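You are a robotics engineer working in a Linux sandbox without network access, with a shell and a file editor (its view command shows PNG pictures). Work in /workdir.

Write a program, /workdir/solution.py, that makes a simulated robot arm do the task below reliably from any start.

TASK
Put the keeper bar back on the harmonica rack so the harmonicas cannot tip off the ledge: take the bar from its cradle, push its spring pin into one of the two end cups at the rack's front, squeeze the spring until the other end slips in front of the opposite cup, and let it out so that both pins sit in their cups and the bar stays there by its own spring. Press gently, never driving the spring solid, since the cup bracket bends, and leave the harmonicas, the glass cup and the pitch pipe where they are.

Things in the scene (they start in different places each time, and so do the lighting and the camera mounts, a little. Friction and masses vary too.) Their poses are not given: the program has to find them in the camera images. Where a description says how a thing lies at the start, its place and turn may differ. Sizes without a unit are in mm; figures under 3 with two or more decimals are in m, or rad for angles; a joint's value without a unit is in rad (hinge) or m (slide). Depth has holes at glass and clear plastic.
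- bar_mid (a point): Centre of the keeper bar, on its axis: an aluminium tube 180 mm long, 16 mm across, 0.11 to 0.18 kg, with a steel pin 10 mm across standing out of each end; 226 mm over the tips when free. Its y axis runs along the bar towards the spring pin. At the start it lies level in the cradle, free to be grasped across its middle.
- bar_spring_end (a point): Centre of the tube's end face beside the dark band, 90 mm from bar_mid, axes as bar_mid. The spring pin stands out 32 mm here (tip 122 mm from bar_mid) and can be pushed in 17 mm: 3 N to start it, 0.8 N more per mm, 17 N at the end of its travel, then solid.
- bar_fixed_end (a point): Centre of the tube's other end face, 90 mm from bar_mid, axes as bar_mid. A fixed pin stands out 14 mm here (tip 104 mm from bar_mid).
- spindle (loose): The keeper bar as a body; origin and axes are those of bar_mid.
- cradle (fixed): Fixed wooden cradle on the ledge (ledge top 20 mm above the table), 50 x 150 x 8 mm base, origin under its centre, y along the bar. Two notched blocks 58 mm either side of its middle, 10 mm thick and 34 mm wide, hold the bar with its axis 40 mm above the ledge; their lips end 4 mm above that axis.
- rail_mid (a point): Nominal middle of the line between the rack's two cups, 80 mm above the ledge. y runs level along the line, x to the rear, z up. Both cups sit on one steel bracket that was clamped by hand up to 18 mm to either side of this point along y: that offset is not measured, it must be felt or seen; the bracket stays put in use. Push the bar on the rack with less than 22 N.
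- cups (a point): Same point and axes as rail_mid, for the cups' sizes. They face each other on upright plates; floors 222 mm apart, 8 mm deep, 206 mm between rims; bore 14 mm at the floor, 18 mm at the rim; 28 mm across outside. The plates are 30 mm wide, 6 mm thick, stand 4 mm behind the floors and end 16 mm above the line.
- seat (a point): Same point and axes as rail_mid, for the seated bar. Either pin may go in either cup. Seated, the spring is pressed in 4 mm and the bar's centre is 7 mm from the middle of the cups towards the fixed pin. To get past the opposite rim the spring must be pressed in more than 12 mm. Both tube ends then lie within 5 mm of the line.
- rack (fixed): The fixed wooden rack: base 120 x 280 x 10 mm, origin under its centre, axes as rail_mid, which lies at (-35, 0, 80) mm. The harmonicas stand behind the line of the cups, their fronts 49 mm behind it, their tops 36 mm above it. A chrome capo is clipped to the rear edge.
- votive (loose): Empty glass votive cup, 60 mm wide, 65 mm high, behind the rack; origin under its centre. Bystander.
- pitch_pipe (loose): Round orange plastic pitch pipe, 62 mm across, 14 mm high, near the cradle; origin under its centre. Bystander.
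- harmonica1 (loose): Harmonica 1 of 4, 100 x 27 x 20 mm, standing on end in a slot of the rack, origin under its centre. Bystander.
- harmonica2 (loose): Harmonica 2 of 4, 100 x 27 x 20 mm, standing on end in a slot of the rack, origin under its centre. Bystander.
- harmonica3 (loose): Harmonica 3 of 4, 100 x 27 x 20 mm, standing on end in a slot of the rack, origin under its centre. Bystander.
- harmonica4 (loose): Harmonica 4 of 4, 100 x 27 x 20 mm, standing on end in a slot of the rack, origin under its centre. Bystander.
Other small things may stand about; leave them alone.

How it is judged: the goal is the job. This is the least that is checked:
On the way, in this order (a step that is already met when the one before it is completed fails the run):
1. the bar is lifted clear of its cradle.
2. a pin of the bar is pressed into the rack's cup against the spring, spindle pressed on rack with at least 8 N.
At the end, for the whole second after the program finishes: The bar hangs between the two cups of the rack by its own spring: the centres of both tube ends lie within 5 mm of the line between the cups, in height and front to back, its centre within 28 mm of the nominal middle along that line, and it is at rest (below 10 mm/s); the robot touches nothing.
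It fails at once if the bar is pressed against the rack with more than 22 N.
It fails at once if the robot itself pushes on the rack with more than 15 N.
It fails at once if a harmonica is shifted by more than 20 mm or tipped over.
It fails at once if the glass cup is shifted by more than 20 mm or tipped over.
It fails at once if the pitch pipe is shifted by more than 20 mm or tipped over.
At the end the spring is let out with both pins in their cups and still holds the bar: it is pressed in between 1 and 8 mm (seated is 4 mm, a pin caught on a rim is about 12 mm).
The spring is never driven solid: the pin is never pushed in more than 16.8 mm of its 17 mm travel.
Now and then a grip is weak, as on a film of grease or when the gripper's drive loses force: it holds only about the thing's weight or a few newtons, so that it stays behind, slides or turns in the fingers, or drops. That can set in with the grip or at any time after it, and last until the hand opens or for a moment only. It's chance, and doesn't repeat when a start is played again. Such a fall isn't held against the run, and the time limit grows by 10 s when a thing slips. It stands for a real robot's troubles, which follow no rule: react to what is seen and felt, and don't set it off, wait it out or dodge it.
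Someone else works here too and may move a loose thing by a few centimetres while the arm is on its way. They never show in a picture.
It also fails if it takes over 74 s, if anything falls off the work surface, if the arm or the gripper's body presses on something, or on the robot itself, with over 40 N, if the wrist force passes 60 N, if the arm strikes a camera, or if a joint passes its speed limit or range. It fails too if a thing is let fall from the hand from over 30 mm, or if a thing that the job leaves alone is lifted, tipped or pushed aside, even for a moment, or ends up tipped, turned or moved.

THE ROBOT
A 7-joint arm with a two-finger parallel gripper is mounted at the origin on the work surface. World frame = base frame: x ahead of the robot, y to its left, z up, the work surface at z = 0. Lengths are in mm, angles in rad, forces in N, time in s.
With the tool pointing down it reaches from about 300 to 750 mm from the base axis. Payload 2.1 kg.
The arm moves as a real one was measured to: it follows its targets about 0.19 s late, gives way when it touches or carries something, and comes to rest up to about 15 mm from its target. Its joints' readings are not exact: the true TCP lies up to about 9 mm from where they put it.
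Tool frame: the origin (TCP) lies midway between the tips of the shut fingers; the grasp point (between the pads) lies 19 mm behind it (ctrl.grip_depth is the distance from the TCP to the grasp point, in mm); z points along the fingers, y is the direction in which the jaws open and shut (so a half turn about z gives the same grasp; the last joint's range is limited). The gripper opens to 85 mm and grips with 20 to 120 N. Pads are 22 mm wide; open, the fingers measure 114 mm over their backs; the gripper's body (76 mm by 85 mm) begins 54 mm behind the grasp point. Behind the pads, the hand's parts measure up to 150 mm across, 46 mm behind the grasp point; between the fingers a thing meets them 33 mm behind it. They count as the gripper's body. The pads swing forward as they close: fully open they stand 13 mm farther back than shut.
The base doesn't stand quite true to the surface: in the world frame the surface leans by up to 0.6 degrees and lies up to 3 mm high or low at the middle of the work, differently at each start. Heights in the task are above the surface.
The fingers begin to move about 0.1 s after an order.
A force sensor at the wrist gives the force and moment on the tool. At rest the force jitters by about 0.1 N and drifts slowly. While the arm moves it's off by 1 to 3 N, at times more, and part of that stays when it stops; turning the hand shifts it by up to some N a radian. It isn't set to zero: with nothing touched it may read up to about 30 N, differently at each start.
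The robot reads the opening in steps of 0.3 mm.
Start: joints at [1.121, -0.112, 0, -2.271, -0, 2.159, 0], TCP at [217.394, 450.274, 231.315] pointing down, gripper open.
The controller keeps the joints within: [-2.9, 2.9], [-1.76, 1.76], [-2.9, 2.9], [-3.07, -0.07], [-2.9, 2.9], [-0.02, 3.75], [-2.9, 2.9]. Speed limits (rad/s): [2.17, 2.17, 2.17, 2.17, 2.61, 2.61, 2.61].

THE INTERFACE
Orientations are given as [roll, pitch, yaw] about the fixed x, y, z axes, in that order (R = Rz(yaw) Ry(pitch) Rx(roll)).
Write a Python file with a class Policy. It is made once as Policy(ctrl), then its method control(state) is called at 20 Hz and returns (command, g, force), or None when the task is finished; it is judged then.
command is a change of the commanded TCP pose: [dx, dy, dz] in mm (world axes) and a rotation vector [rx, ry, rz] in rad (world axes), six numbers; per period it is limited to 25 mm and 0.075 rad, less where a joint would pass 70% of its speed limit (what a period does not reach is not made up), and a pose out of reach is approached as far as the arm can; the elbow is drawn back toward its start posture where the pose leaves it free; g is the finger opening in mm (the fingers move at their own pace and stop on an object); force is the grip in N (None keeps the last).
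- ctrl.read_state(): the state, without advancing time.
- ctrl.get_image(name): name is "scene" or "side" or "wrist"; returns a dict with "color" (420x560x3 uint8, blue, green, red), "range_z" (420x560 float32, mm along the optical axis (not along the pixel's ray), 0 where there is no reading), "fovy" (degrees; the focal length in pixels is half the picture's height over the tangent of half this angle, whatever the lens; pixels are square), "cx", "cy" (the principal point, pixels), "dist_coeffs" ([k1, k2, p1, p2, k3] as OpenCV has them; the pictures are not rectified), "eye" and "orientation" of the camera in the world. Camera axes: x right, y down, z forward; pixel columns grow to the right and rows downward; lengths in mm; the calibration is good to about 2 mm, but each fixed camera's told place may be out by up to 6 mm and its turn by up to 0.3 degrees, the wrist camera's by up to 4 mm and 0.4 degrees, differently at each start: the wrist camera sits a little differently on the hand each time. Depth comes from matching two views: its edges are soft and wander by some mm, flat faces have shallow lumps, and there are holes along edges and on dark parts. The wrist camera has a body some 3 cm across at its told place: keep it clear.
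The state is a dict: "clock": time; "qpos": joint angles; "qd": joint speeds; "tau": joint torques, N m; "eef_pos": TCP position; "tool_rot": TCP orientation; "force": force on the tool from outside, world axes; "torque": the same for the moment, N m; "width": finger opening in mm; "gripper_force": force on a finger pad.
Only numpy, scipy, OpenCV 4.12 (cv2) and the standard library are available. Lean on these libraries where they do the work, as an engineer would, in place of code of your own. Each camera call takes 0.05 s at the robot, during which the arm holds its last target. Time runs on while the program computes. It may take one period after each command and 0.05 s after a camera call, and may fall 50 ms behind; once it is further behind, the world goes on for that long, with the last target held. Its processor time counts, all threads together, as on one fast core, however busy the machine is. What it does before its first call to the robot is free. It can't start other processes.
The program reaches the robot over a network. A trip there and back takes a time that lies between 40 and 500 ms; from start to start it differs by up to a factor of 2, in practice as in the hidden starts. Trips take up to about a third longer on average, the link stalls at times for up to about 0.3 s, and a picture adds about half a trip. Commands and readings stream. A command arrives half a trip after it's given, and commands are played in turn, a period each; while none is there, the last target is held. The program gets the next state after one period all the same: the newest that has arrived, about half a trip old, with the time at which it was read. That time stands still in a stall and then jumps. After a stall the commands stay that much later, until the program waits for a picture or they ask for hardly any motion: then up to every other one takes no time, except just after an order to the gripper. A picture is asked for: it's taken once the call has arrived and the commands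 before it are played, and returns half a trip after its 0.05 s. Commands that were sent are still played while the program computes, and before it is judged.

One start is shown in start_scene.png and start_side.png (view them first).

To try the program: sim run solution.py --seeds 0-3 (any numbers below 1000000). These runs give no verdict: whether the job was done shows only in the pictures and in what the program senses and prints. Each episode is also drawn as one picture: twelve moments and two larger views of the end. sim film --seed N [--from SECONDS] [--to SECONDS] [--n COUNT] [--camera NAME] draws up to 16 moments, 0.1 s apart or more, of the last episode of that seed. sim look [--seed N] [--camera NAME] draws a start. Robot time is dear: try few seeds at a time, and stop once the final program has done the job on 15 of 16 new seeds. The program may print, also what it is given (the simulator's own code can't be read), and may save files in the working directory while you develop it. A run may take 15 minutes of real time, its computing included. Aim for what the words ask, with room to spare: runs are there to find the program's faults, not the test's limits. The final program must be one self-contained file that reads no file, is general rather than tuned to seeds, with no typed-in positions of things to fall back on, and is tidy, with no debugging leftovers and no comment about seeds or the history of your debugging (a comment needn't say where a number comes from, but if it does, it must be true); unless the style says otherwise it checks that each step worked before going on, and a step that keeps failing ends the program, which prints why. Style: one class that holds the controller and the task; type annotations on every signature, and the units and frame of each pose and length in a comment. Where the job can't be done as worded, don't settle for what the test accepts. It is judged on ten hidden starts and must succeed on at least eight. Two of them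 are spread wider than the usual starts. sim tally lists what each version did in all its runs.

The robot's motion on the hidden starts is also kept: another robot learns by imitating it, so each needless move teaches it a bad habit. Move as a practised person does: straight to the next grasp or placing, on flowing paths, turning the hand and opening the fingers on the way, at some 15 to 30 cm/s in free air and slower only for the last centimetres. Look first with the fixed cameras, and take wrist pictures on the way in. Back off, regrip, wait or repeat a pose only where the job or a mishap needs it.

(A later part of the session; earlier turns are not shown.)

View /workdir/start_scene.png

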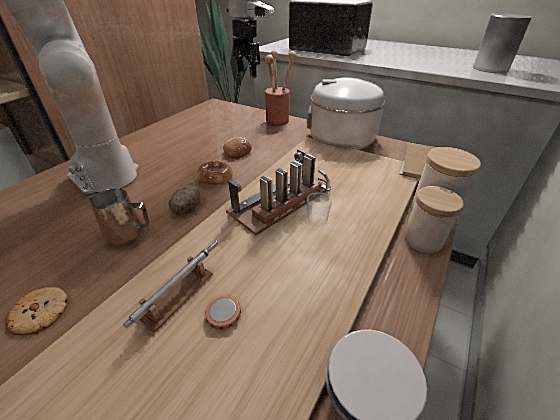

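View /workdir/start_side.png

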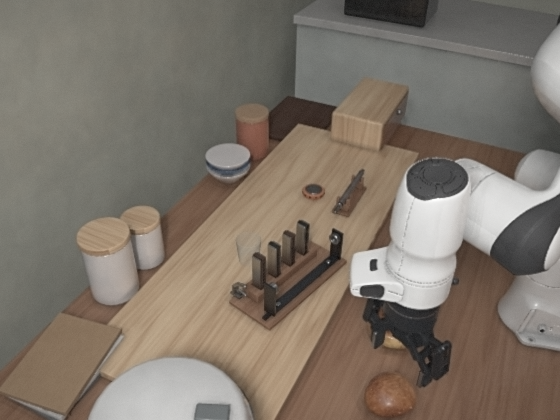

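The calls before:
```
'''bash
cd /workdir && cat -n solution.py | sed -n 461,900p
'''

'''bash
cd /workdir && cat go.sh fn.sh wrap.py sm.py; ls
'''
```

```text
   461	        y /= np.linalg.norm(y)
   462	        return np.column_stack([x, y, np.cross(x, y)])
   463	
   464	    @staticmethod
   465	    def difference(to: Array, start: Array) -> Array:
   466	        """Shift (mm) and rotation vector (rad) between two frames, world axes."""
   467	        turn = Rotation.from_matrix(to[:3, :3] @ start[:3, :3].T).as_rotvec()
   468	        return np.r_[to[:3, 3] - start[:3, 3], turn]
   469	
   470	    def displaced(self, frame: Array, change: Array) -> Array:
   471	        """`frame` after a shift (mm) and a rotation vector (rad), world axes."""
   472	        return self.make_frame(Rotation.from_rotvec(change[3:]).as_matrix() @ frame[:3, :3], frame[:3, 3] + change[:3])
   473	
   474	    def to_frame(self, pose: Array) -> Array:
   475	        return self.make_frame(Rotation.from_euler("xyz", pose[3:]).as_matrix() @ DOWN, pose[:3])
   476	
   477	    @staticmethod
   478	    def to_pose(frame: Array) -> Array:
   479	        """The yaw is kept within half a turn of the arm's bearing, as the last joint needs it."""
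   480	        roll, pitch, yaw = Rotation.from_matrix(frame[:3, :3] @ DOWN).as_euler("xyz")
   481	        bearing = np.arctan2(frame[1, 3], frame[0, 3])
   482	        return np.r_[frame[:3, 3], roll, pitch, bearing + (yaw - bearing + np.pi) % (2 * np.pi) - np.pi]
   483	
   484	    def tool_frame(self) -> Array:
   485	        return self.make_frame(Rotation.from_euler("xyz", self.state["tool_rot"]).as_matrix(), self.state["eef_pos"])
   486	
   487	    def over(self, bar: Array, height: float) -> Array:
   488	        """Upright pose `height` (mm) above the usual grasp of a bar at the bar frame `bar` (world)."""
   489	        rotation = self.axes(bar[:3, 0] * [1, 1, 0], np.array([0.0, 0.0, 1.0])) @ DOWN
   490	        return self.to_pose(self.make_frame(rotation, bar[:3, 3] + VIEW_FROM_TIP * bar[:3, 0] + [0, 0, height - GRIP_DEPTH]))
   491	
   492	    def holding_pose(self, bar: Array) -> Array:
   493	        """Pose at which the bar, held as `tip` and `axis` say, lies at the bar frame `bar` (world)."""
   494	        return self.to_pose(bar @ np.linalg.inv(self.make_frame(self.axes(self.axis, DOWN[2]), self.tip)))
   495	
   496	    def bar_pose(self, spring_tip: Sequence[float], tilt: float) -> Array:
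   497	        """Pose that puts the free spring tip at `spring_tip` (mm, rail), the fixed end raised by `tilt` (rad)."""
   498	        turn = Rotation.from_euler("y", tilt).as_matrix()
   499	        return self.holding_pose(self.rail @ self.make_frame(turn, spring_tip - BAR_LENGTH * turn[:, 0]))
   500	
   501	    def squeezed_pose(self, travel: float, tilt: float) -> Array:
   502	        """Pose with the spring pin on the middle of its cup's floor, pushed in by `travel` (mm)."""
   503	        return self.bar_pose([FLOOR + travel * np.cos(tilt), 0.0, -travel * np.sin(tilt)], tilt)
   504	
   505	    # ---------------------------------------------------------------- motion
   506	
   507	    def glide(self, goals: Sequence[Array], durations: Optional[Sequence[float]] = None,
   508	              overlap: float = 0.5, watch: Optional[Watch] = None) -> Step:
   509	        """Move through `goals` (poses, world) on overlapping minimum-jerk legs; brake if `watch` objects."""
   510	        start = self.pose.copy()
   511	        legs = np.diff([start, *goals], axis=0)
   512	        if durations is None:
   513	            durations = np.maximum(0.55 + np.linalg.norm(legs[:, :3], axis=1) / SPEED,
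   514	                                   np.linalg.norm(legs[:, 3:], axis=1) / TURN_RATE)
   515	        spans = np.asarray(durations, float)
   516	        begins = np.r_[0.0, np.cumsum(spans[:-1] - overlap * np.minimum(spans[:-1], spans[1:]))]
   517	        time, pace, problem = 0.0, 1.0, None
   518	        while time < np.max(begins + spans) - PERIOD and pace > 0:
   519	            time += PERIOD * pace
   520	            u = np.clip((time - begins) / spans, 0.0, 1.0)
   521	            yield self.follow(start + (u ** 3 * (10 - 15 * u + 6 * u * u)) @ legs)
   522	            problem = problem or (watch() if watch else None)
   523	            if problem:
   524	                pace -= 0.2 if np.linalg.norm(self.twist[:3]) > 0.05 else 1.0
   525	        if not problem:
   526	            yield self.follow(goals[-1])
   527	        return problem
   528	
   529	    def go_over(self, goal: Array, watch: Optional[Watch] = None) -> Step:
   530	        """Move to `goal` (pose, world), rising first and sinking last where the way would be too low."""
   531	        path = [goal]
   532	        if np.linalg.norm(goal[:2] - self.pose[:2]) > 15 or abs(goal[5] - self.pose[5]) > 0.2:
   533	            if self.pose[2] < CARRY_Z - 15:
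   534	                path.insert(0, np.r_[self.pose[:2], CARRY_Z, self.pose[3:]])
   535	            if goal[2] < CARRY_Z - 15:
   536	                path.insert(-1, np.r_[goal[:2], CARRY_Z, goal[3:]])
   537	        return (yield from self.glide(path, overlap=0.65, watch=watch))
   538	
   539	    def settle(self, tolerance: float, patience: float) -> Step:
   540	        """Hold until both ends of the bar lie within `tolerance` (mm) of its line, for `patience` (s) at most."""
   541	        ends = self.tip + np.outer([0.0, BAR_LENGTH], self.axis)
   542	        to_wanted = np.linalg.inv(self.to_frame(self.pose))
   543	        for tick in range(round(patience / PERIOD)):
   544	            yield self.follow(self.pose)
   545	            errors = self.apply(to_wanted @ self.tool_frame(), ends) - ends
   546	            if tick >= 2 and np.linalg.norm(errors[:, 1:], axis=1).max() < tolerance:
   547	                break
   548	        return None
   549	
   550	    def arm_model(self) -> tuple[Array, Array, Array, Array]:
   551	        """TCP Jacobian and the joint stiffness, damping and lumped inertia at the present posture, SI units."""
   552	        frame, frames = np.eye(4), []
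   553	        for (a, d, alpha), angle in zip(LINKS, self.state["qpos"]):
   554	            c, s, ca, sa = np.cos(angle), np.sin(angle), np.cos(alpha), np.sin(alpha)
   555	            frame = frame @ [[c, -s, 0, a], [s * ca, c * ca, -sa, -sa * d], [s * sa, c * sa, ca, ca * d], [0, 0, 0, 1]]
   556	            frames.append(frame)
   557	        spins, origins = np.array(frames)[:, :3, 2], np.array(frames)[:, :3, 3]
   558	        tcp, flange, wrist, elbow = (
   559	            np.vstack([np.cross(spins, (point - origins) / 1000).T, spins.T])
   560	            for point in (self.state["eef_pos"], origins[6] + FLANGE * spins[6], origins[6], origins[3]))
   561	        elbow[:, 3:] = 0
   562	        inertia = 0.1 * np.eye(7) + 5.0 * (wrist[:3].T @ wrist[:3] + elbow[:3].T @ elbow[:3])
   563	        return (tcp, JOINT_STIFFNESS + flange.T @ FLANGE_STIFFNESS @ flange,
   564	                JOINT_DAMPING + flange.T @ FLANGE_DAMPING @ flange, inertia)
   565	
   566	    def expected_load(self, tool: Array) -> Array:
   567	        """Force (N) and moment (N m) on the TCP at frame `tool`, world axes."""
   568	        load = np.array([0, 0, -HAND_SAG - BAR_WEIGHT * self.holding, 0, 0, 0])
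   569	        if self.pressing:
   570	            travel = max(self.travel(tool), 0.0)
   571	            push = self.pressing * min(SPRING_PRELOAD * min(travel, 1.0) + SPRING_RATE * travel, self.push_limit)
   572	            force = -push * tool[:3, :3] @ self.axis
   573	            load += np.r_[force, np.cross(tool[:3, :3] @ self.tip / 1000, force)]
   574	        return load
   575	
   576	    def follow(self, pose: Array) -> Command:
   577	        """Command that makes the soft, sticky arm track the reference `pose` (world).
   578	
   579	        The commanded pose leads the reference by the give that friction, load, damping and
   580	        inertia will cause; when the arm moves slowly, its measured error is fed back as well.
   581	        """
   582	        metres = np.array([1e-3, 1e-3, 1e-3, 1, 1, 1])
   583	        clock, target = self.state["clock"], self.to_frame(pose)
   584	        twist = self.difference(target, self.to_frame(self.pose)) * metres / PERIOD
   585	        acceleration = np.clip((twist - self.twist) / PERIOD, -1.5, 1.5)
   586	        self.pose, self.twist = np.array(pose), twist
   587	
   588	        fresh = not self.history or clock > self.history[-1][0]
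   589	        if fresh:
   590	            self.history.append(np.r_[clock, pose])
   591	        past = np.array(self.history)
   592	        due, before = (np.array([np.interp(clock - lag, past[:, 0], column) for column in past.T[1:]])
   593	                       for lag in (LAG, LAG + 0.1))
   594	        due_twist = self.difference(self.to_frame(due), self.to_frame(before)) * metres / 0.1
   595	        trust = 1 / (1 + (np.linalg.norm(due_twist[:3]) / 0.016) ** 2)
   596	        error = self.difference(self.to_frame(due), self.tool_frame()) * metres
   597	        error *= trust / max(1.0, np.linalg.norm(error[:3]) / 0.005, np.linalg.norm(error[3:]) / 0.03)
   598	
   599	        jacobian, stiffness, damping, inertia = self.arm_model()
   600	        inverse = np.linalg.pinv(jacobian)
   601	        # Friction follows the way each joint is to go. The first and third joints can stand in
   602	        # for each other, so theirs turns over slowly and the error says nothing about it.
   603	        elbow_drift = -ELBOW_RETURN * self.state["qpos"][2] * (np.eye(7) - inverse @ jacobian)[2]
   604	        rate = 6.5 * np.diag(stiffness)
   605	        rate[[0, 2]] = 200.0, 40.0
   606	        self.friction += PERIOD * rate * (inverse @ twist + elbow_drift)
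   607	        if fresh:
   608	            foreseen = error + 0.17 * trust * (due_twist - jacobian @ self.state["qd"])
   609	            self.friction += PERIOD * 20.0 * (stiffness @ inverse @ foreseen) * [0, 1, 0, 1, 1, 1, 1]
   610	            self.trim = np.clip(self.trim + PERIOD * 0.6 * stiffness @ inverse @ error, -2.0, 2.0)
   611	        self.friction = np.clip(self.friction, -FRICTION, FRICTION)
   612	        torque = (self.friction + self.trim - jacobian.T @ self.expected_load(target)
   613	                  + 0.5 * damping @ inverse @ twist + inertia @ inverse @ acceleration)
   614	        lead = (jacobian @ np.linalg.solve(stiffness, torque) + 0.17 * error) / metres
   615	
   616	        change = self.difference(self.displaced(target, lead), self.sent)
   617	        change /= max(1.0, np.linalg.norm(change[:3]) / 24.5, np.linalg.norm(change[3:]) / 0.07)
   618	        self.sent = self.displaced(self.sent, change)
   619	        return change, self.opening, GRIP_FORCE
   620	
   621	    # ---------------------------------------------------------------- what is seen
   622	
   623	    def look(self, name: str) -> View:
   624	        """Picture as a grid of points (mm, world; NaN without depth) with the camera's frame."""
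   625	        image = self.ctrl.get_image(name)
   626	        depth = image["range_z"]
   627	        rows, columns = depth.shape
   628	        focal = rows / 2 / np.tan(np.radians(image["fovy"]) / 2)
   629	        if name not in self.rays:
   630	            lens = np.array([[focal, 0, image["cx"]], [0, focal, image["cy"]], [0, 0, 1]])
   631	            pixels = np.dstack(np.meshgrid(np.arange(columns), np.arange(rows))).astype(np.float32)
   632	            flat = cv2.undistortPoints(pixels.reshape(-1, 1, 2), lens, np.asarray(image["dist_coeffs"]))
   633	            self.rays[name] = cv2.convertPointsToHomogeneous(flat).reshape(rows, columns, 3)
   634	        camera = self.make_frame(Rotation.from_euler("xyz", image["orientation"]).as_matrix(), image["eye"])
   635	        points = cv2.transform(self.rays[name] * np.where(depth > 0, depth, np.nan)[..., None], camera[:3])
   636	        return {"points": points, "depth": depth, "camera": camera, "focal": focal}
   637	
   638	    def in_tool(self, view: View) -> Array:
   639	        """The points of a wrist picture in the tool frame (mm)."""
   640	        return cv2.transform(view["points"], (self.mount @ np.linalg.inv(view["camera"]))[:3])
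   641	
   642	    def beyond_hand(self, view: View) -> Array:
   643	        """Mask of the pixels of a wrist picture that lie beyond the fingertips."""
   644	        return self.in_tool(view)[..., 2] > 12
   645	
   646	    def ledge_frame(self, view: View) -> Array:
   647	        """Frame (mm, world) whose xy plane is the ledge's top as this picture has it."""
   648	        points = view["points"][::4, ::4].reshape(-1, 3).astype(float)
   649	        points = points[(np.hypot(points[:, 0], points[:, 1]) < REACH) & (abs(points[:, 2] - LEDGE_HEIGHT - 2) < 12)]
   650	        if len(points) < 100:
   651	            return self.make_frame(np.eye(3), [0, 0, LEDGE_HEIGHT])
   652	        plane = np.array([0.0, 0.0, np.median(points[:, 2])])
   653	        design = np.column_stack([points[:, :2], np.ones(len(points))])
   654	        for band in (6.0, 4.0, 3.0, 2.5):
   655	            near = abs(design @ plane - points[:, 2]) < band
   656	            plane = np.linalg.lstsq(design[near], points[near, 2], rcond=None)[0]
   657	        return self.make_frame(self.axes(np.array([1, 0, plane[0]]), np.array([-plane[0], -plane[1], 1])), [0, 0, plane[2]])
   658	
   659	    @staticmethod
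   660	    def groups(points: Array, gap: float) -> list[Array]:
   661	        """Split `points` (mm) into the sizeable groups that lie over `gap` (mm) apart, seen from above."""
   662	        cell = 4.0
   663	        index = ((points[:, :2] + REACH) / cell).astype(int)
   664	        grid = np.zeros((int(2 * REACH / cell) + 1,) * 2, np.uint8)
   665	        grid[index[:, 0], index[:, 1]] = 1
   666	        brush = cv2.getStructuringElement(cv2.MORPH_ELLIPSE, (int(gap / cell) | 1,) * 2)
   667	        labels = cv2.connectedComponents(cv2.dilate(grid, brush))[1][index[:, 0], index[:, 1]]
   668	        return [points[labels == label] for label in np.flatnonzero(np.bincount(labels, minlength=1) >= 40)]
   669	
   670	    @staticmethod
   671	    def outline(points: Array) -> tuple[Array, Array, float, float]:
   672	        """Middle, direction, length and width (mm) of a long group of `points` (mm), seen from above."""
   673	        line = cv2.fitLine(np.float32(points[:, :2]), cv2.DIST_L2, 0, 0.01, 0.01).ravel().astype(float)
   674	        turn = np.array([[line[0], -line[1]], [line[1], line[0]]])
   675	        low, high = np.percentile(points[:, :2] @ turn, [1, 99], axis=0)
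   676	        return np.r_[turn @ (low + high) / 2, 0], np.r_[turn[:, 0], 0], *(high - low)
   677	
   678	    def longest_rod(self, points: Array, radius: float) -> Array:
   679	        """Mask of the `points` (mm) that make the longest and fullest straight rod of this `radius` (mm)."""
   680	        best, mask = 0, np.zeros(len(points), bool)
   681	        for first, second in points[self.random.integers(len(points), size=(150, 2))]:
   682	            length = np.linalg.norm(second - first)
   683	            if 50 < length < BAR_LENGTH and abs(second[2] - first[2]) < 0.6 * length:
   684	                offsets = points - (first + second) / 2
   685	                along = offsets @ (second - first) / length
   686	                inliers = (np.sum(offsets ** 2, axis=1) - along ** 2 < radius ** 2) & (abs(along) < 180)
   687	                score = inliers.sum() * len(np.unique(along[inliers] // 10))
   688	                if score > best:
   689	                    best, mask = score, inliers
   690	        return mask
   691	
   692	    def measure_hand(self) -> None:
   693	        """Note where the wrist camera sits and where it sees the middle between the open pads."""
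   694	        view = self.look("wrist")
   695	        self.mount = np.linalg.inv(self.tool_frame()) @ view["camera"]
   696	        x, y, z = cv2.split(self.in_tool(view))
   697	        pads = y[(abs(x) < 8) & (abs(abs(y) - self.state["width"] / 2) < 12) & (abs(z + 30) < 10)]
   698	        if min(np.sum(pads < 0), np.sum(pads > 0)) > 50:
   699	            self.jaw_middle = (np.median(pads[pads < 0]) + np.median(pads[pads > 0])) / 2
   700	
   701	    def survey(self) -> Optional[str]:
   702	        """Find the rack and the bar roughly with the two fixed cameras."""
   703	        clouds = []
   704	        for name in ("scene", "side"):
   705	            view = self.look(name)
   706	            points = self.apply(np.linalg.inv(self.ledge_frame(view)), view["points"].reshape(-1, 3))
   707	            clouds.append(points[(points[:, 2] > 30) & (points[:, 2] < 200) & (np.hypot(points[:, 0], points[:, 1]) < REACH)])
   708	        points = np.concatenate(clouds)
   709	        return self.survey_rack(points) or self.survey_bar(points)
   710	
   711	    def survey_rack(self, points: Array) -> Optional[str]:
   712	        """Place the rack by its row of harmonica tops; `points` in mm: world x, y and height above the ledge."""
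   713	        up = np.array([0.0, 0.0, 1.0])
   714	        rows = [self.outline(group) for group in self.groups(points[points[:, 2] > 103], 40.0)
   715	                if np.percentile(group[:, 2], 95) < 130]
   716	        rows = [(abs(length - 172) + abs(width - 30), middle, along)
   717	                for middle, along, length, width in rows if 100 < length < 230 and width < 70]
   718	        if not rows:
   719	            return "the rack is not in sight"
   720	        _, middle, along = min(rows, key=lambda row: row[0])
   721	        sides = []
   722	        for rack in (self.make_frame(self.axes(sign * along, up), middle) for sign in (1, -1)):
   723	            x, y, z = self.apply(np.linalg.inv(rack), points).T
   724	            plates = (abs(abs(x) - 115) < 35) & (abs(y + ROW_BEHIND_RAIL) < 22) & (abs(z - 88) < 12)
   725	            sides.append((x[plates], rack))
   726	        plates, self.rack = max(sides, key=lambda side: len(side[0]))   # the cup plates mark the front
   727	        offsets = [np.median(x) - np.sign(x[0]) * 114 for x in (plates[plates < 0], plates[plates > 0]) if len(x) >= 8]
   728	        if not offsets:
   729	            return "the rack's cups are not in sight"
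   730	        self.rack[2, 3] = LEDGE_HEIGHT
   731	        self.rail = self.rack @ self.make_frame(np.eye(3), [np.mean(offsets), -ROW_BEHIND_RAIL, RAIL_HEIGHT])
   732	        return None
   733	
   734	    def survey_bar(self, points: Array) -> Optional[str]:
   735	        """Place the bar, a lone rod at the cradle's height; `points` as for the rack."""
   736	        up = np.array([0.0, 0.0, 1.0])
   737	        x, y, _ = self.apply(np.linalg.inv(self.rack), points).T
   738	        low = points[((abs(x) > 145) | (abs(y + 20) > 75)) & (abs(points[:, 2] - 45) < 12)]
   739	        low = low[KDTree(points[points[:, 2] > 68][::2, :2]).query(low[:, :2])[0] > 14]     # not a taller thing's flank
   740	        bars = []
   741	        for group in self.groups(low, 20.0):
   742	            group = group[::len(group) // 500 + 1]
   743	            rod = self.longest_rod(group * [1, 1, 0], 11.0)
   744	            if rod.sum() >= 30 and np.percentile(group[rod, 2], 75) > 38:
   745	                middle, along, length, _ = self.outline(group[rod])
   746	                if 120 < length < 320:
   747	                    bars.append((abs(length - 215) + 150 * (1 - rod.mean()), middle, along))
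   748	        if not bars:
   749	            return "the bar is not in sight"
   750	        _, middle, along = min(bars, key=lambda bar: bar[0])
   751	        along = along if along @ self.tool_frame()[:3, 0] > 0 else -along
   752	        tip = middle - along * BAR_LENGTH / 2 + up * (LEDGE_HEIGHT + CRADLE_HEIGHT)
   753	        self.bar = self.cradle = self.make_frame(self.axes(along, up), tip)
   754	        return None
   755	
   756	    def fit_tube(self, points: Array, eye: Array, origin: Array, axis: Array) -> Optional[Array]:
   757	        """Refine the line `origin`, `axis` on the bar's tube; all in one frame, mm.
   758	
   759	        The result is a frame on the axis, x along it and z towards the camera at `eye`.
   760	        """
   761	        offsets = points - origin
   762	        points = points[np.sum(offsets ** 2, axis=1) - (offsets @ axis) ** 2 < 25.0 ** 2]
   763	        for _ in range(3):
   764	            tube = self.make_frame(self.axes(axis, eye - origin), origin)
   765	            x, y, z = self.apply(np.linalg.inv(tube), points).T
   766	            near = (abs(y) < 14) & (z > 0) & (z < 15) & (abs(x) < 200)
   767	            x, y, z = x[near], y[near], z[near]
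   768	            slices = ((x + 200) / 4).astype(int)
   769	            centres = []
   770	            for index in np.flatnonzero(np.bincount(slices, minlength=1) >= 20):
   771	                inside = slices == index
   772	                side, width = y[inside].mean(), y[inside].std() * np.sqrt(12)
   773	                crest = inside & (abs(y - side) < 4)
   774	                if 11.0 < width < 19.0 and crest.any():
   775	                    rise = np.sqrt(BAR_RADIUS ** 2 - (y[crest] - side) ** 2)
   776	                    centres.append((x[crest].mean(), side, np.mean(z[crest] - rise)))
   777	            if len(centres) < 8:
   778	                return None
   779	            line = cv2.fitLine(np.float32(centres), cv2.DIST_HUBER, 0.3, 0.001, 0.0001).ravel().astype(float)
   780	            origin, axis = self.apply(tube, line[3:]), tube[:3, :3] @ line[:3] * np.sign(line[0])
   781	        return self.make_frame(self.axes(axis, eye - origin), origin)
   782	
   783	    def bar_end(self, points: Array, tube: Array, sign: int) -> tuple[float, float]:
   784	        """Where the tube and the pin end, in mm from the origin of `tube` along `sign` times its x axis."""
   785	        x, y, z = self.apply(np.linalg.inv(tube), points).T
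   786	        crest = (abs(y) < 2.5) & (z > 2.5) & (z < 11) & (sign * x > 0) & (sign * x < 200)
   787	        x, z = sign * x[crest], z[crest]
   788	        slices = (x / 2).astype(int)
   789	        count = np.bincount(slices, minlength=103)
   790	        top = np.bincount(slices, z, minlength=103) / np.maximum(count, 1)
   791	        step, end = (max(np.argmax(low[:-1] & low[1:]), 1) for low in (top < 6.5, count < 2))
   792	        share = np.clip((top[step - 1] - 6.5) / max(top[step - 1] - top[step], 0.1), 0.0, 1.0)
   793	        return 2.0 * (step - 0.5 + share), x[x < 2.0 * end + 2].max(initial=0.0) + 1.0
   794	
   795	    def find_bar(self, view: View) -> tuple[Optional[Array], bool]:
   796	        """Bar frame (mm, world) of a bar that lies free in a wrist picture, and whether all of it was seen."""
   797	        eye = view["camera"][:3, 3]
   798	        height = cv2.transform(view["points"], np.linalg.inv(self.ledge_frame(view))[2:3])
   799	        height = cv2.medianBlur(np.nan_to_num(height, nan=0.0), 3)
   800	        span = int(30 * view["focal"] / (eye[2] - LEDGE_HEIGHT - CRADLE_HEIGHT)) | 1
   801	        ridge = cv2.morphologyEx(height, cv2.MORPH_TOPHAT, np.ones((span, span), np.uint8)) > 7
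   802	        seen = self.beyond_hand(view)
   803	        points = view["points"][seen].astype(float)
   804	        crest = view["points"][ridge & seen & (height > -12) & (height < 125)].astype(float)
   805	        x, y, z = self.apply(np.linalg.inv(self.rack), crest).T
   806	        row = (abs(x) < 150) & (y > -28) & (y < 120)    # the harmonicas, the capo and the glass behind them
   807	        bracket = (abs(y + ROW_BEHIND_RAIL) < 20) & (abs(x) < 145) & ((z < 26) | (abs(x) > 80))
   808	        crest = crest[~row & ~bracket]
   809	        if len(crest) < 200:
   810	            return None, False
   811	
   812	        sample = crest[self.random.choice(len(crest), 600)]
   813	        for _ in range(3):
   814	            inliers = self.longest_rod(sample, 7.0) if len(sample) else np.zeros(0, bool)
   815	            if inliers.sum() < 30:
   816	                break
   817	            line = cv2.fitLine(np.float32(sample[inliers]), cv2.DIST_L2, 0, 0.01, 0.01).ravel().astype(float)
   818	            sample = sample[~inliers]
   819	            tube = self.fit_tube(points, eye, line[3:] - [0, 0, BAR_RADIUS - 2], line[:3])
   820	            if tube is None:
   821	                continue
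   822	            if tube[:3, 0] @ self.tool_frame()[:3, 0] < 0:
   823	                tube = tube @ HALF_TURN
   824	            (tube_ahead, ahead), (tube_behind, behind) = (self.bar_end(points, tube, sign) for sign in (1, -1))
   825	            if not 70 < ahead + behind < BAR_LENGTH + 12:
   826	                continue
   827	            whole = ahead + behind > BAR_LENGTH - 12
   828	            if whole and ahead - tube_ahead < behind - tube_behind:
   829	                axis, reach = -tube[:3, 0], ahead
   830	            else:
   831	                axis, reach = tube[:3, 0], behind if whole else (BAR_LENGTH + behind - ahead) / 2
   832	            return self.make_frame(self.axes(axis, np.array([0.0, 0.0, 1.0])), tube[:3, 3] - reach * axis), whole
   833	        return None, False
   834	
   835	    def choose_grip(self, view: View) -> bool:
   836	        """Set `tip`, `axis` and the opening for the grip nearest the bar's middle that leaves the fingers room."""
   837	        solid = cv2.morphologyEx(view["depth"], cv2.MORPH_GRADIENT, np.ones((3, 3), np.uint8)) < 6   # not a soft edge
   838	        x, y, z = self.apply(np.linalg.inv(self.bar), view["points"][solid & self.beyond_hand(view)]).T
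   839	        beside = (abs(y) > BAR_RADIUS + 4) & (abs(y) < 90) & (x > 0) & (x < BAR_LENGTH)
   840	        x, y, z = x[beside], abs(y[beside]), z[beside]
   841	        for offset in (0, -12, 12, -25, 25, -40, 40, -55, -70):
   842	            for opening in (OPEN_WIDE, OPEN_NARROW):
   843	                along = abs(x - GRIP_FROM_TIP - offset)
   844	                under_pads = np.sort(z[(along < 14) & (y < opening / 2 + 13)])
   845	                under_links = z[(along < 22) & (y < opening / 2 + 35)]
   846	                depth = min(GRIP_DEPTH, 0.5 - under_pads[-12]) if len(under_pads) >= 12 else 0.0
   847	                under_body = z[(along < 45) & (y < 80)]
   848	                if depth > 5 and np.sum(under_links > 38 - depth) + np.sum(under_body > 58 - depth) < 12:
   849	                    self.tip = np.array([-GRIP_FROM_TIP - offset, self.jaw_middle, -depth])
   850	                    self.axis, self.opening = np.array([1.0, 0.0, 0.0]), opening
   851	                    return True
   852	        return False
   853	
   854	    def measure_grip(self, view: View, allowed: float) -> Optional[str]:
   855	        """Update where the bar lies in the hand; it has slipped if that is over `allowed` (mm) from before."""
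   856	        points = self.in_tool(view)[(view["depth"] > 0) & (view["depth"] < 220)].astype(float)
   857	        x, y, z = points.T
   858	        points = points[(x < -18) & (abs(y - self.jaw_middle) < 18) & (abs(z + GRIP_DEPTH) < 15 - 0.9 * x)]
   859	        root = self.grip_root()
   860	        x, y, z = (points - root - [0, 0, -7]).T
   861	        slopes = np.arctan2(z, -x)[(abs(y) < 4) & (x > -60)]
   862	        if len(slopes) < 50:
   863	            return SLIPPED
   864	        axis = np.array([np.cos(np.median(slopes)), 0.0, -np.sin(np.median(slopes))])
   865	        tube = self.fit_tube(points, self.mount[:3, 3], root - 45 * axis, axis)
   866	        if tube is None:
   867	            return SLIPPED
   868	        origin, axis = tube[:3, 3], tube[:3, 0]
   869	        tube_end, reach = self.bar_end(points, tube, -1)
   870	        if reach - tube_end > 4:
   871	            reach = tube_end + FIXED_PIN
   872	        else:   # the tube runs out of the picture
   873	            reach = max(tube_end + FIXED_PIN - 4, (origin - self.tip) @ axis)
   874	        tip = origin - reach * axis
   875	        moved = np.linalg.norm(tip - self.tip)
   876	        self.tip, self.axis = tip, axis
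   877	        return SLIPPED if moved > allowed else None
   878	
   879	    def measure_rail(self, view: View) -> Optional[str]:
   880	        """Update the rail from a wrist picture of the rack and of the cup on the camera's side."""
   881	        ledge = self.ledge_frame(view)
   882	        up = ledge[:3, 2]
   883	        origin = self.rail[:3, 3] + up * (RAIL_HEIGHT - (self.rail[:3, 3] - ledge[:3, 3]) @ up)
   884	        rail = self.make_frame(self.axes(self.rail[:3, 0] - up * (self.rail[:3, 0] @ up), up), origin)
   885	
   886	        # Leave out the hand, the held bar and the soft edges round them.
   887	        x, _, z = cv2.split(self.in_tool(view))
   888	        hand = (z < self.tip[2] + 6) & (x > self.tip[0] - 2)
   889	        clear = (view["depth"] > 0) & (cv2.dilate(hand.astype(np.uint8), np.ones((9, 9), np.uint8)) == 0)
   890	        points = self.apply(np.linalg.inv(rail), view["points"][clear].astype(float))
   891	
   892	        # The rack's long edges give the sharpest height profile when it is taken straight along them.
   893	        rear = np.sign(rail[:3, 1] @ self.rack[:3, 1])
   894	        x, y, z = points.T
   895	        base = points[(abs(x) < 85) & (abs(rear * y - 3) < 45) & (z < 36 - RAIL_HEIGHT)]
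   896	        if len(base) < 1500:
   897	            return "the rack is not where it was seen"
   898	        rough = min(np.linspace(-0.12, 0.12, 13), key=lambda slope: self.profile_blur(slope, base))
   899	        slope = minimize_scalar(self.profile_blur, args=(base,), bounds=(rough - 0.02, rough + 0.02),
   900	                                method="bounded", options={"xatol": 2e-4}).x
```

```text
#!/bin/bash
# go.sh tag seeds [fault file]
(cat solution.py wrap.py $3; echo "_TAG='$1'") > dev.py; sim run dev.py --seeds $2
f () 
{ 
    python3 mkf.py $2 $3 $4 > fl_$1.py;
    ( cat solution.py wrap.py fl_$1.py;
    echo "_TAG='$1'" ) > dev_$1.py;
    sim run dev_$1.py --seeds $5 | grep -vE 'printed|^1 run' > out_$1.txt
}

import pickle as _pk, os as _os
np.set_printoptions(suppress=True)
_Base=Policy
class _Rec:
    def __init__(s,c,o): s.c=c; s.o=o
    def get_image(s,n):
        im=s.c.get_image(n); s.o._ims.append((n,s.o.state['clock'],im,dict(rail=s.o.rail.copy(),rack=s.o.rack.copy(),tip=s.o.tip.copy(),axis=s.o.axis.copy(),mount=s.o.mount.copy(),by=_who()))); return im
    def __getattr__(s,k): return getattr(s.c,k)
def _who():
    import sys
    return sys._getframe(3).f_code.co_name
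def _chain(g):
    o=[]
    while g is not None and hasattr(g,'gi_code'): o.append(g.gi_code.co_name); g=g.gi_yieldfrom
    return '/'.join(o[1:])
class Policy(_Base):
    def __init__(s,c):
        s._ims=[];s._log=[];s._last=None;super().__init__(_Rec(c,s))
    def measure_grip(s,v,a):
        r=super().measure_grip(v,a);print('grip',s.tip.round(1),np.degrees(s.axis[1:]).round(2));return r
    def check_seat(s,v):
        r=super().check_seat(v);print('seat',(np.linalg.inv(s.rail)@s.bar)[:3,3].round(1));return r
    def control(s,st):
        r=super().control(st)
        ch=_chain(s.steps)
        if r is not None: r=_fault(s,st,r,ch)
        s._log.append(dict(st=st,pose=s.pose.copy(),sent=s.sent.copy(),rail=s.rail.copy(),tip=s.tip.copy(),axis=s.axis.copy(),tare=s.tare.copy(),ch=ch,trim=s.trim.copy(),fr=s.friction.copy()))
        if r is None:
            tag='%s_%d'%(_TAG,abs(s._ims[1][2]['eye'][0]*1000)%100000); print('log',tag)
            _pk.dump((s._log,s._ims),open('/workdir/data/%s.pkl'%tag,'wb'))
        return r
def _fault(s,st,r,ch): return r
from u import *
import solution as S,sys,glob
np.set_printoptions(precision=1,suppress=True,linewidth=170)
for f in sorted(glob.glob(f'data/{sys.argv[1]}*.pkl')):
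    log,ims=pickle.load(open(f,'rb'));p=S.Policy(None);rows=[]
    for l in log:
        p.state=l['st'];p.rail,p.tip,p.axis=l['rail'],l['tip'],l['axis'];X=np.linalg.inv(p.rail)@p.tool_frame()
        rows.append(np.r_[l['st']['clock'],p.apply(X,p.tip+226*p.axis),p.apply(X,p.tip),(-(l['st']['force']-l['tare'])@p.tool_frame()[:3,:3]@p.axis-3)/.8])
    r=np.array(rows);ch=np.array([l['ch'] for l in log])
    un=np.flatnonzero(np.char.find(ch,'let_out/lean')>=0);sw=(np.char.find(ch,'swing')>=0)|(np.char.find(ch,'let_out')>=0);pr=np.char.find(ch,'squeeze')>=0
    if not len(un): print(f,'no');continue
    k=un[-1];seat=r[k,1]-111-4
    ent=np.flatnonzero(pr&(r[:,1]>103))[-0];cross=sw&(r[:,6]<19)&(r[:,6]>4);en2=np.flatnonzero(sw&(r[:,4]<-103)&(r[:,6]<6))
    c=r[:,1]-111-seat
    print(f[5:-4],'T%.1f'%r[-1,0],'kin-true %.1f'%seat,'felt-true %.1f'%np.mean((r[:,7]-c)[cross]),'travel max %.1f min@cross %.1f'%(c[pr|sw].max(),c[cross].min()),'enter',r[ent,2:4],'enter2',r[en2[0],5:7],'seated',r[k,[2,3,5,6]],'cal %.1f'%(log[k]['tip'][0]-log[np.flatnonzero(pr)[0]]['tip'][0]),'maxfelt %.1f'%r[pr|sw,7].max())
__pycache__
a.png
a.py
arm.py
b.png
b.py
c.py
cap.py
d.py
data
dev.py
dev_e1.py
dev_e2.py
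dev_e3.py
dev_e4.py
dev_f1.py
dev_f2.py
dev_f3.py
dev_f4.py
dev_f5.py
dev_f6.py
dev_f7.py
dev_f8.py
ex.py
fit.py
fl_e1.py
fl_e2.py
fl_e3.py
fl_e4.py
fl_f1.py
fl_f2.py
fl_f3.py
fl_f4.py
fl_f5.py
fl_f6.py
fl_f7.py
fl_f8.py
fn.sh
go.sh
m.png
m2.png
m3.png
m4.png
m5.png
mkf.py
o2.py
off.py
opt.py
out_e1.txt
out_e2.txt
out_e3.txt
out_e4.txt
out_f1.txt
out_f2.txt
out_f3.txt
out_f4.txt
out_f5.txt
out_f6.txt
out_f7.txt
out_f8.txt
pics
pl.py
sm.py
sol_dbg.py
solution.py
start_scene.png
start_side.png
t1.py
t2.py
t3.py
t4.py
t5.py
t6.py
t7.py
t8.py
t9.py
tune.py
u.py
wrap.py
```

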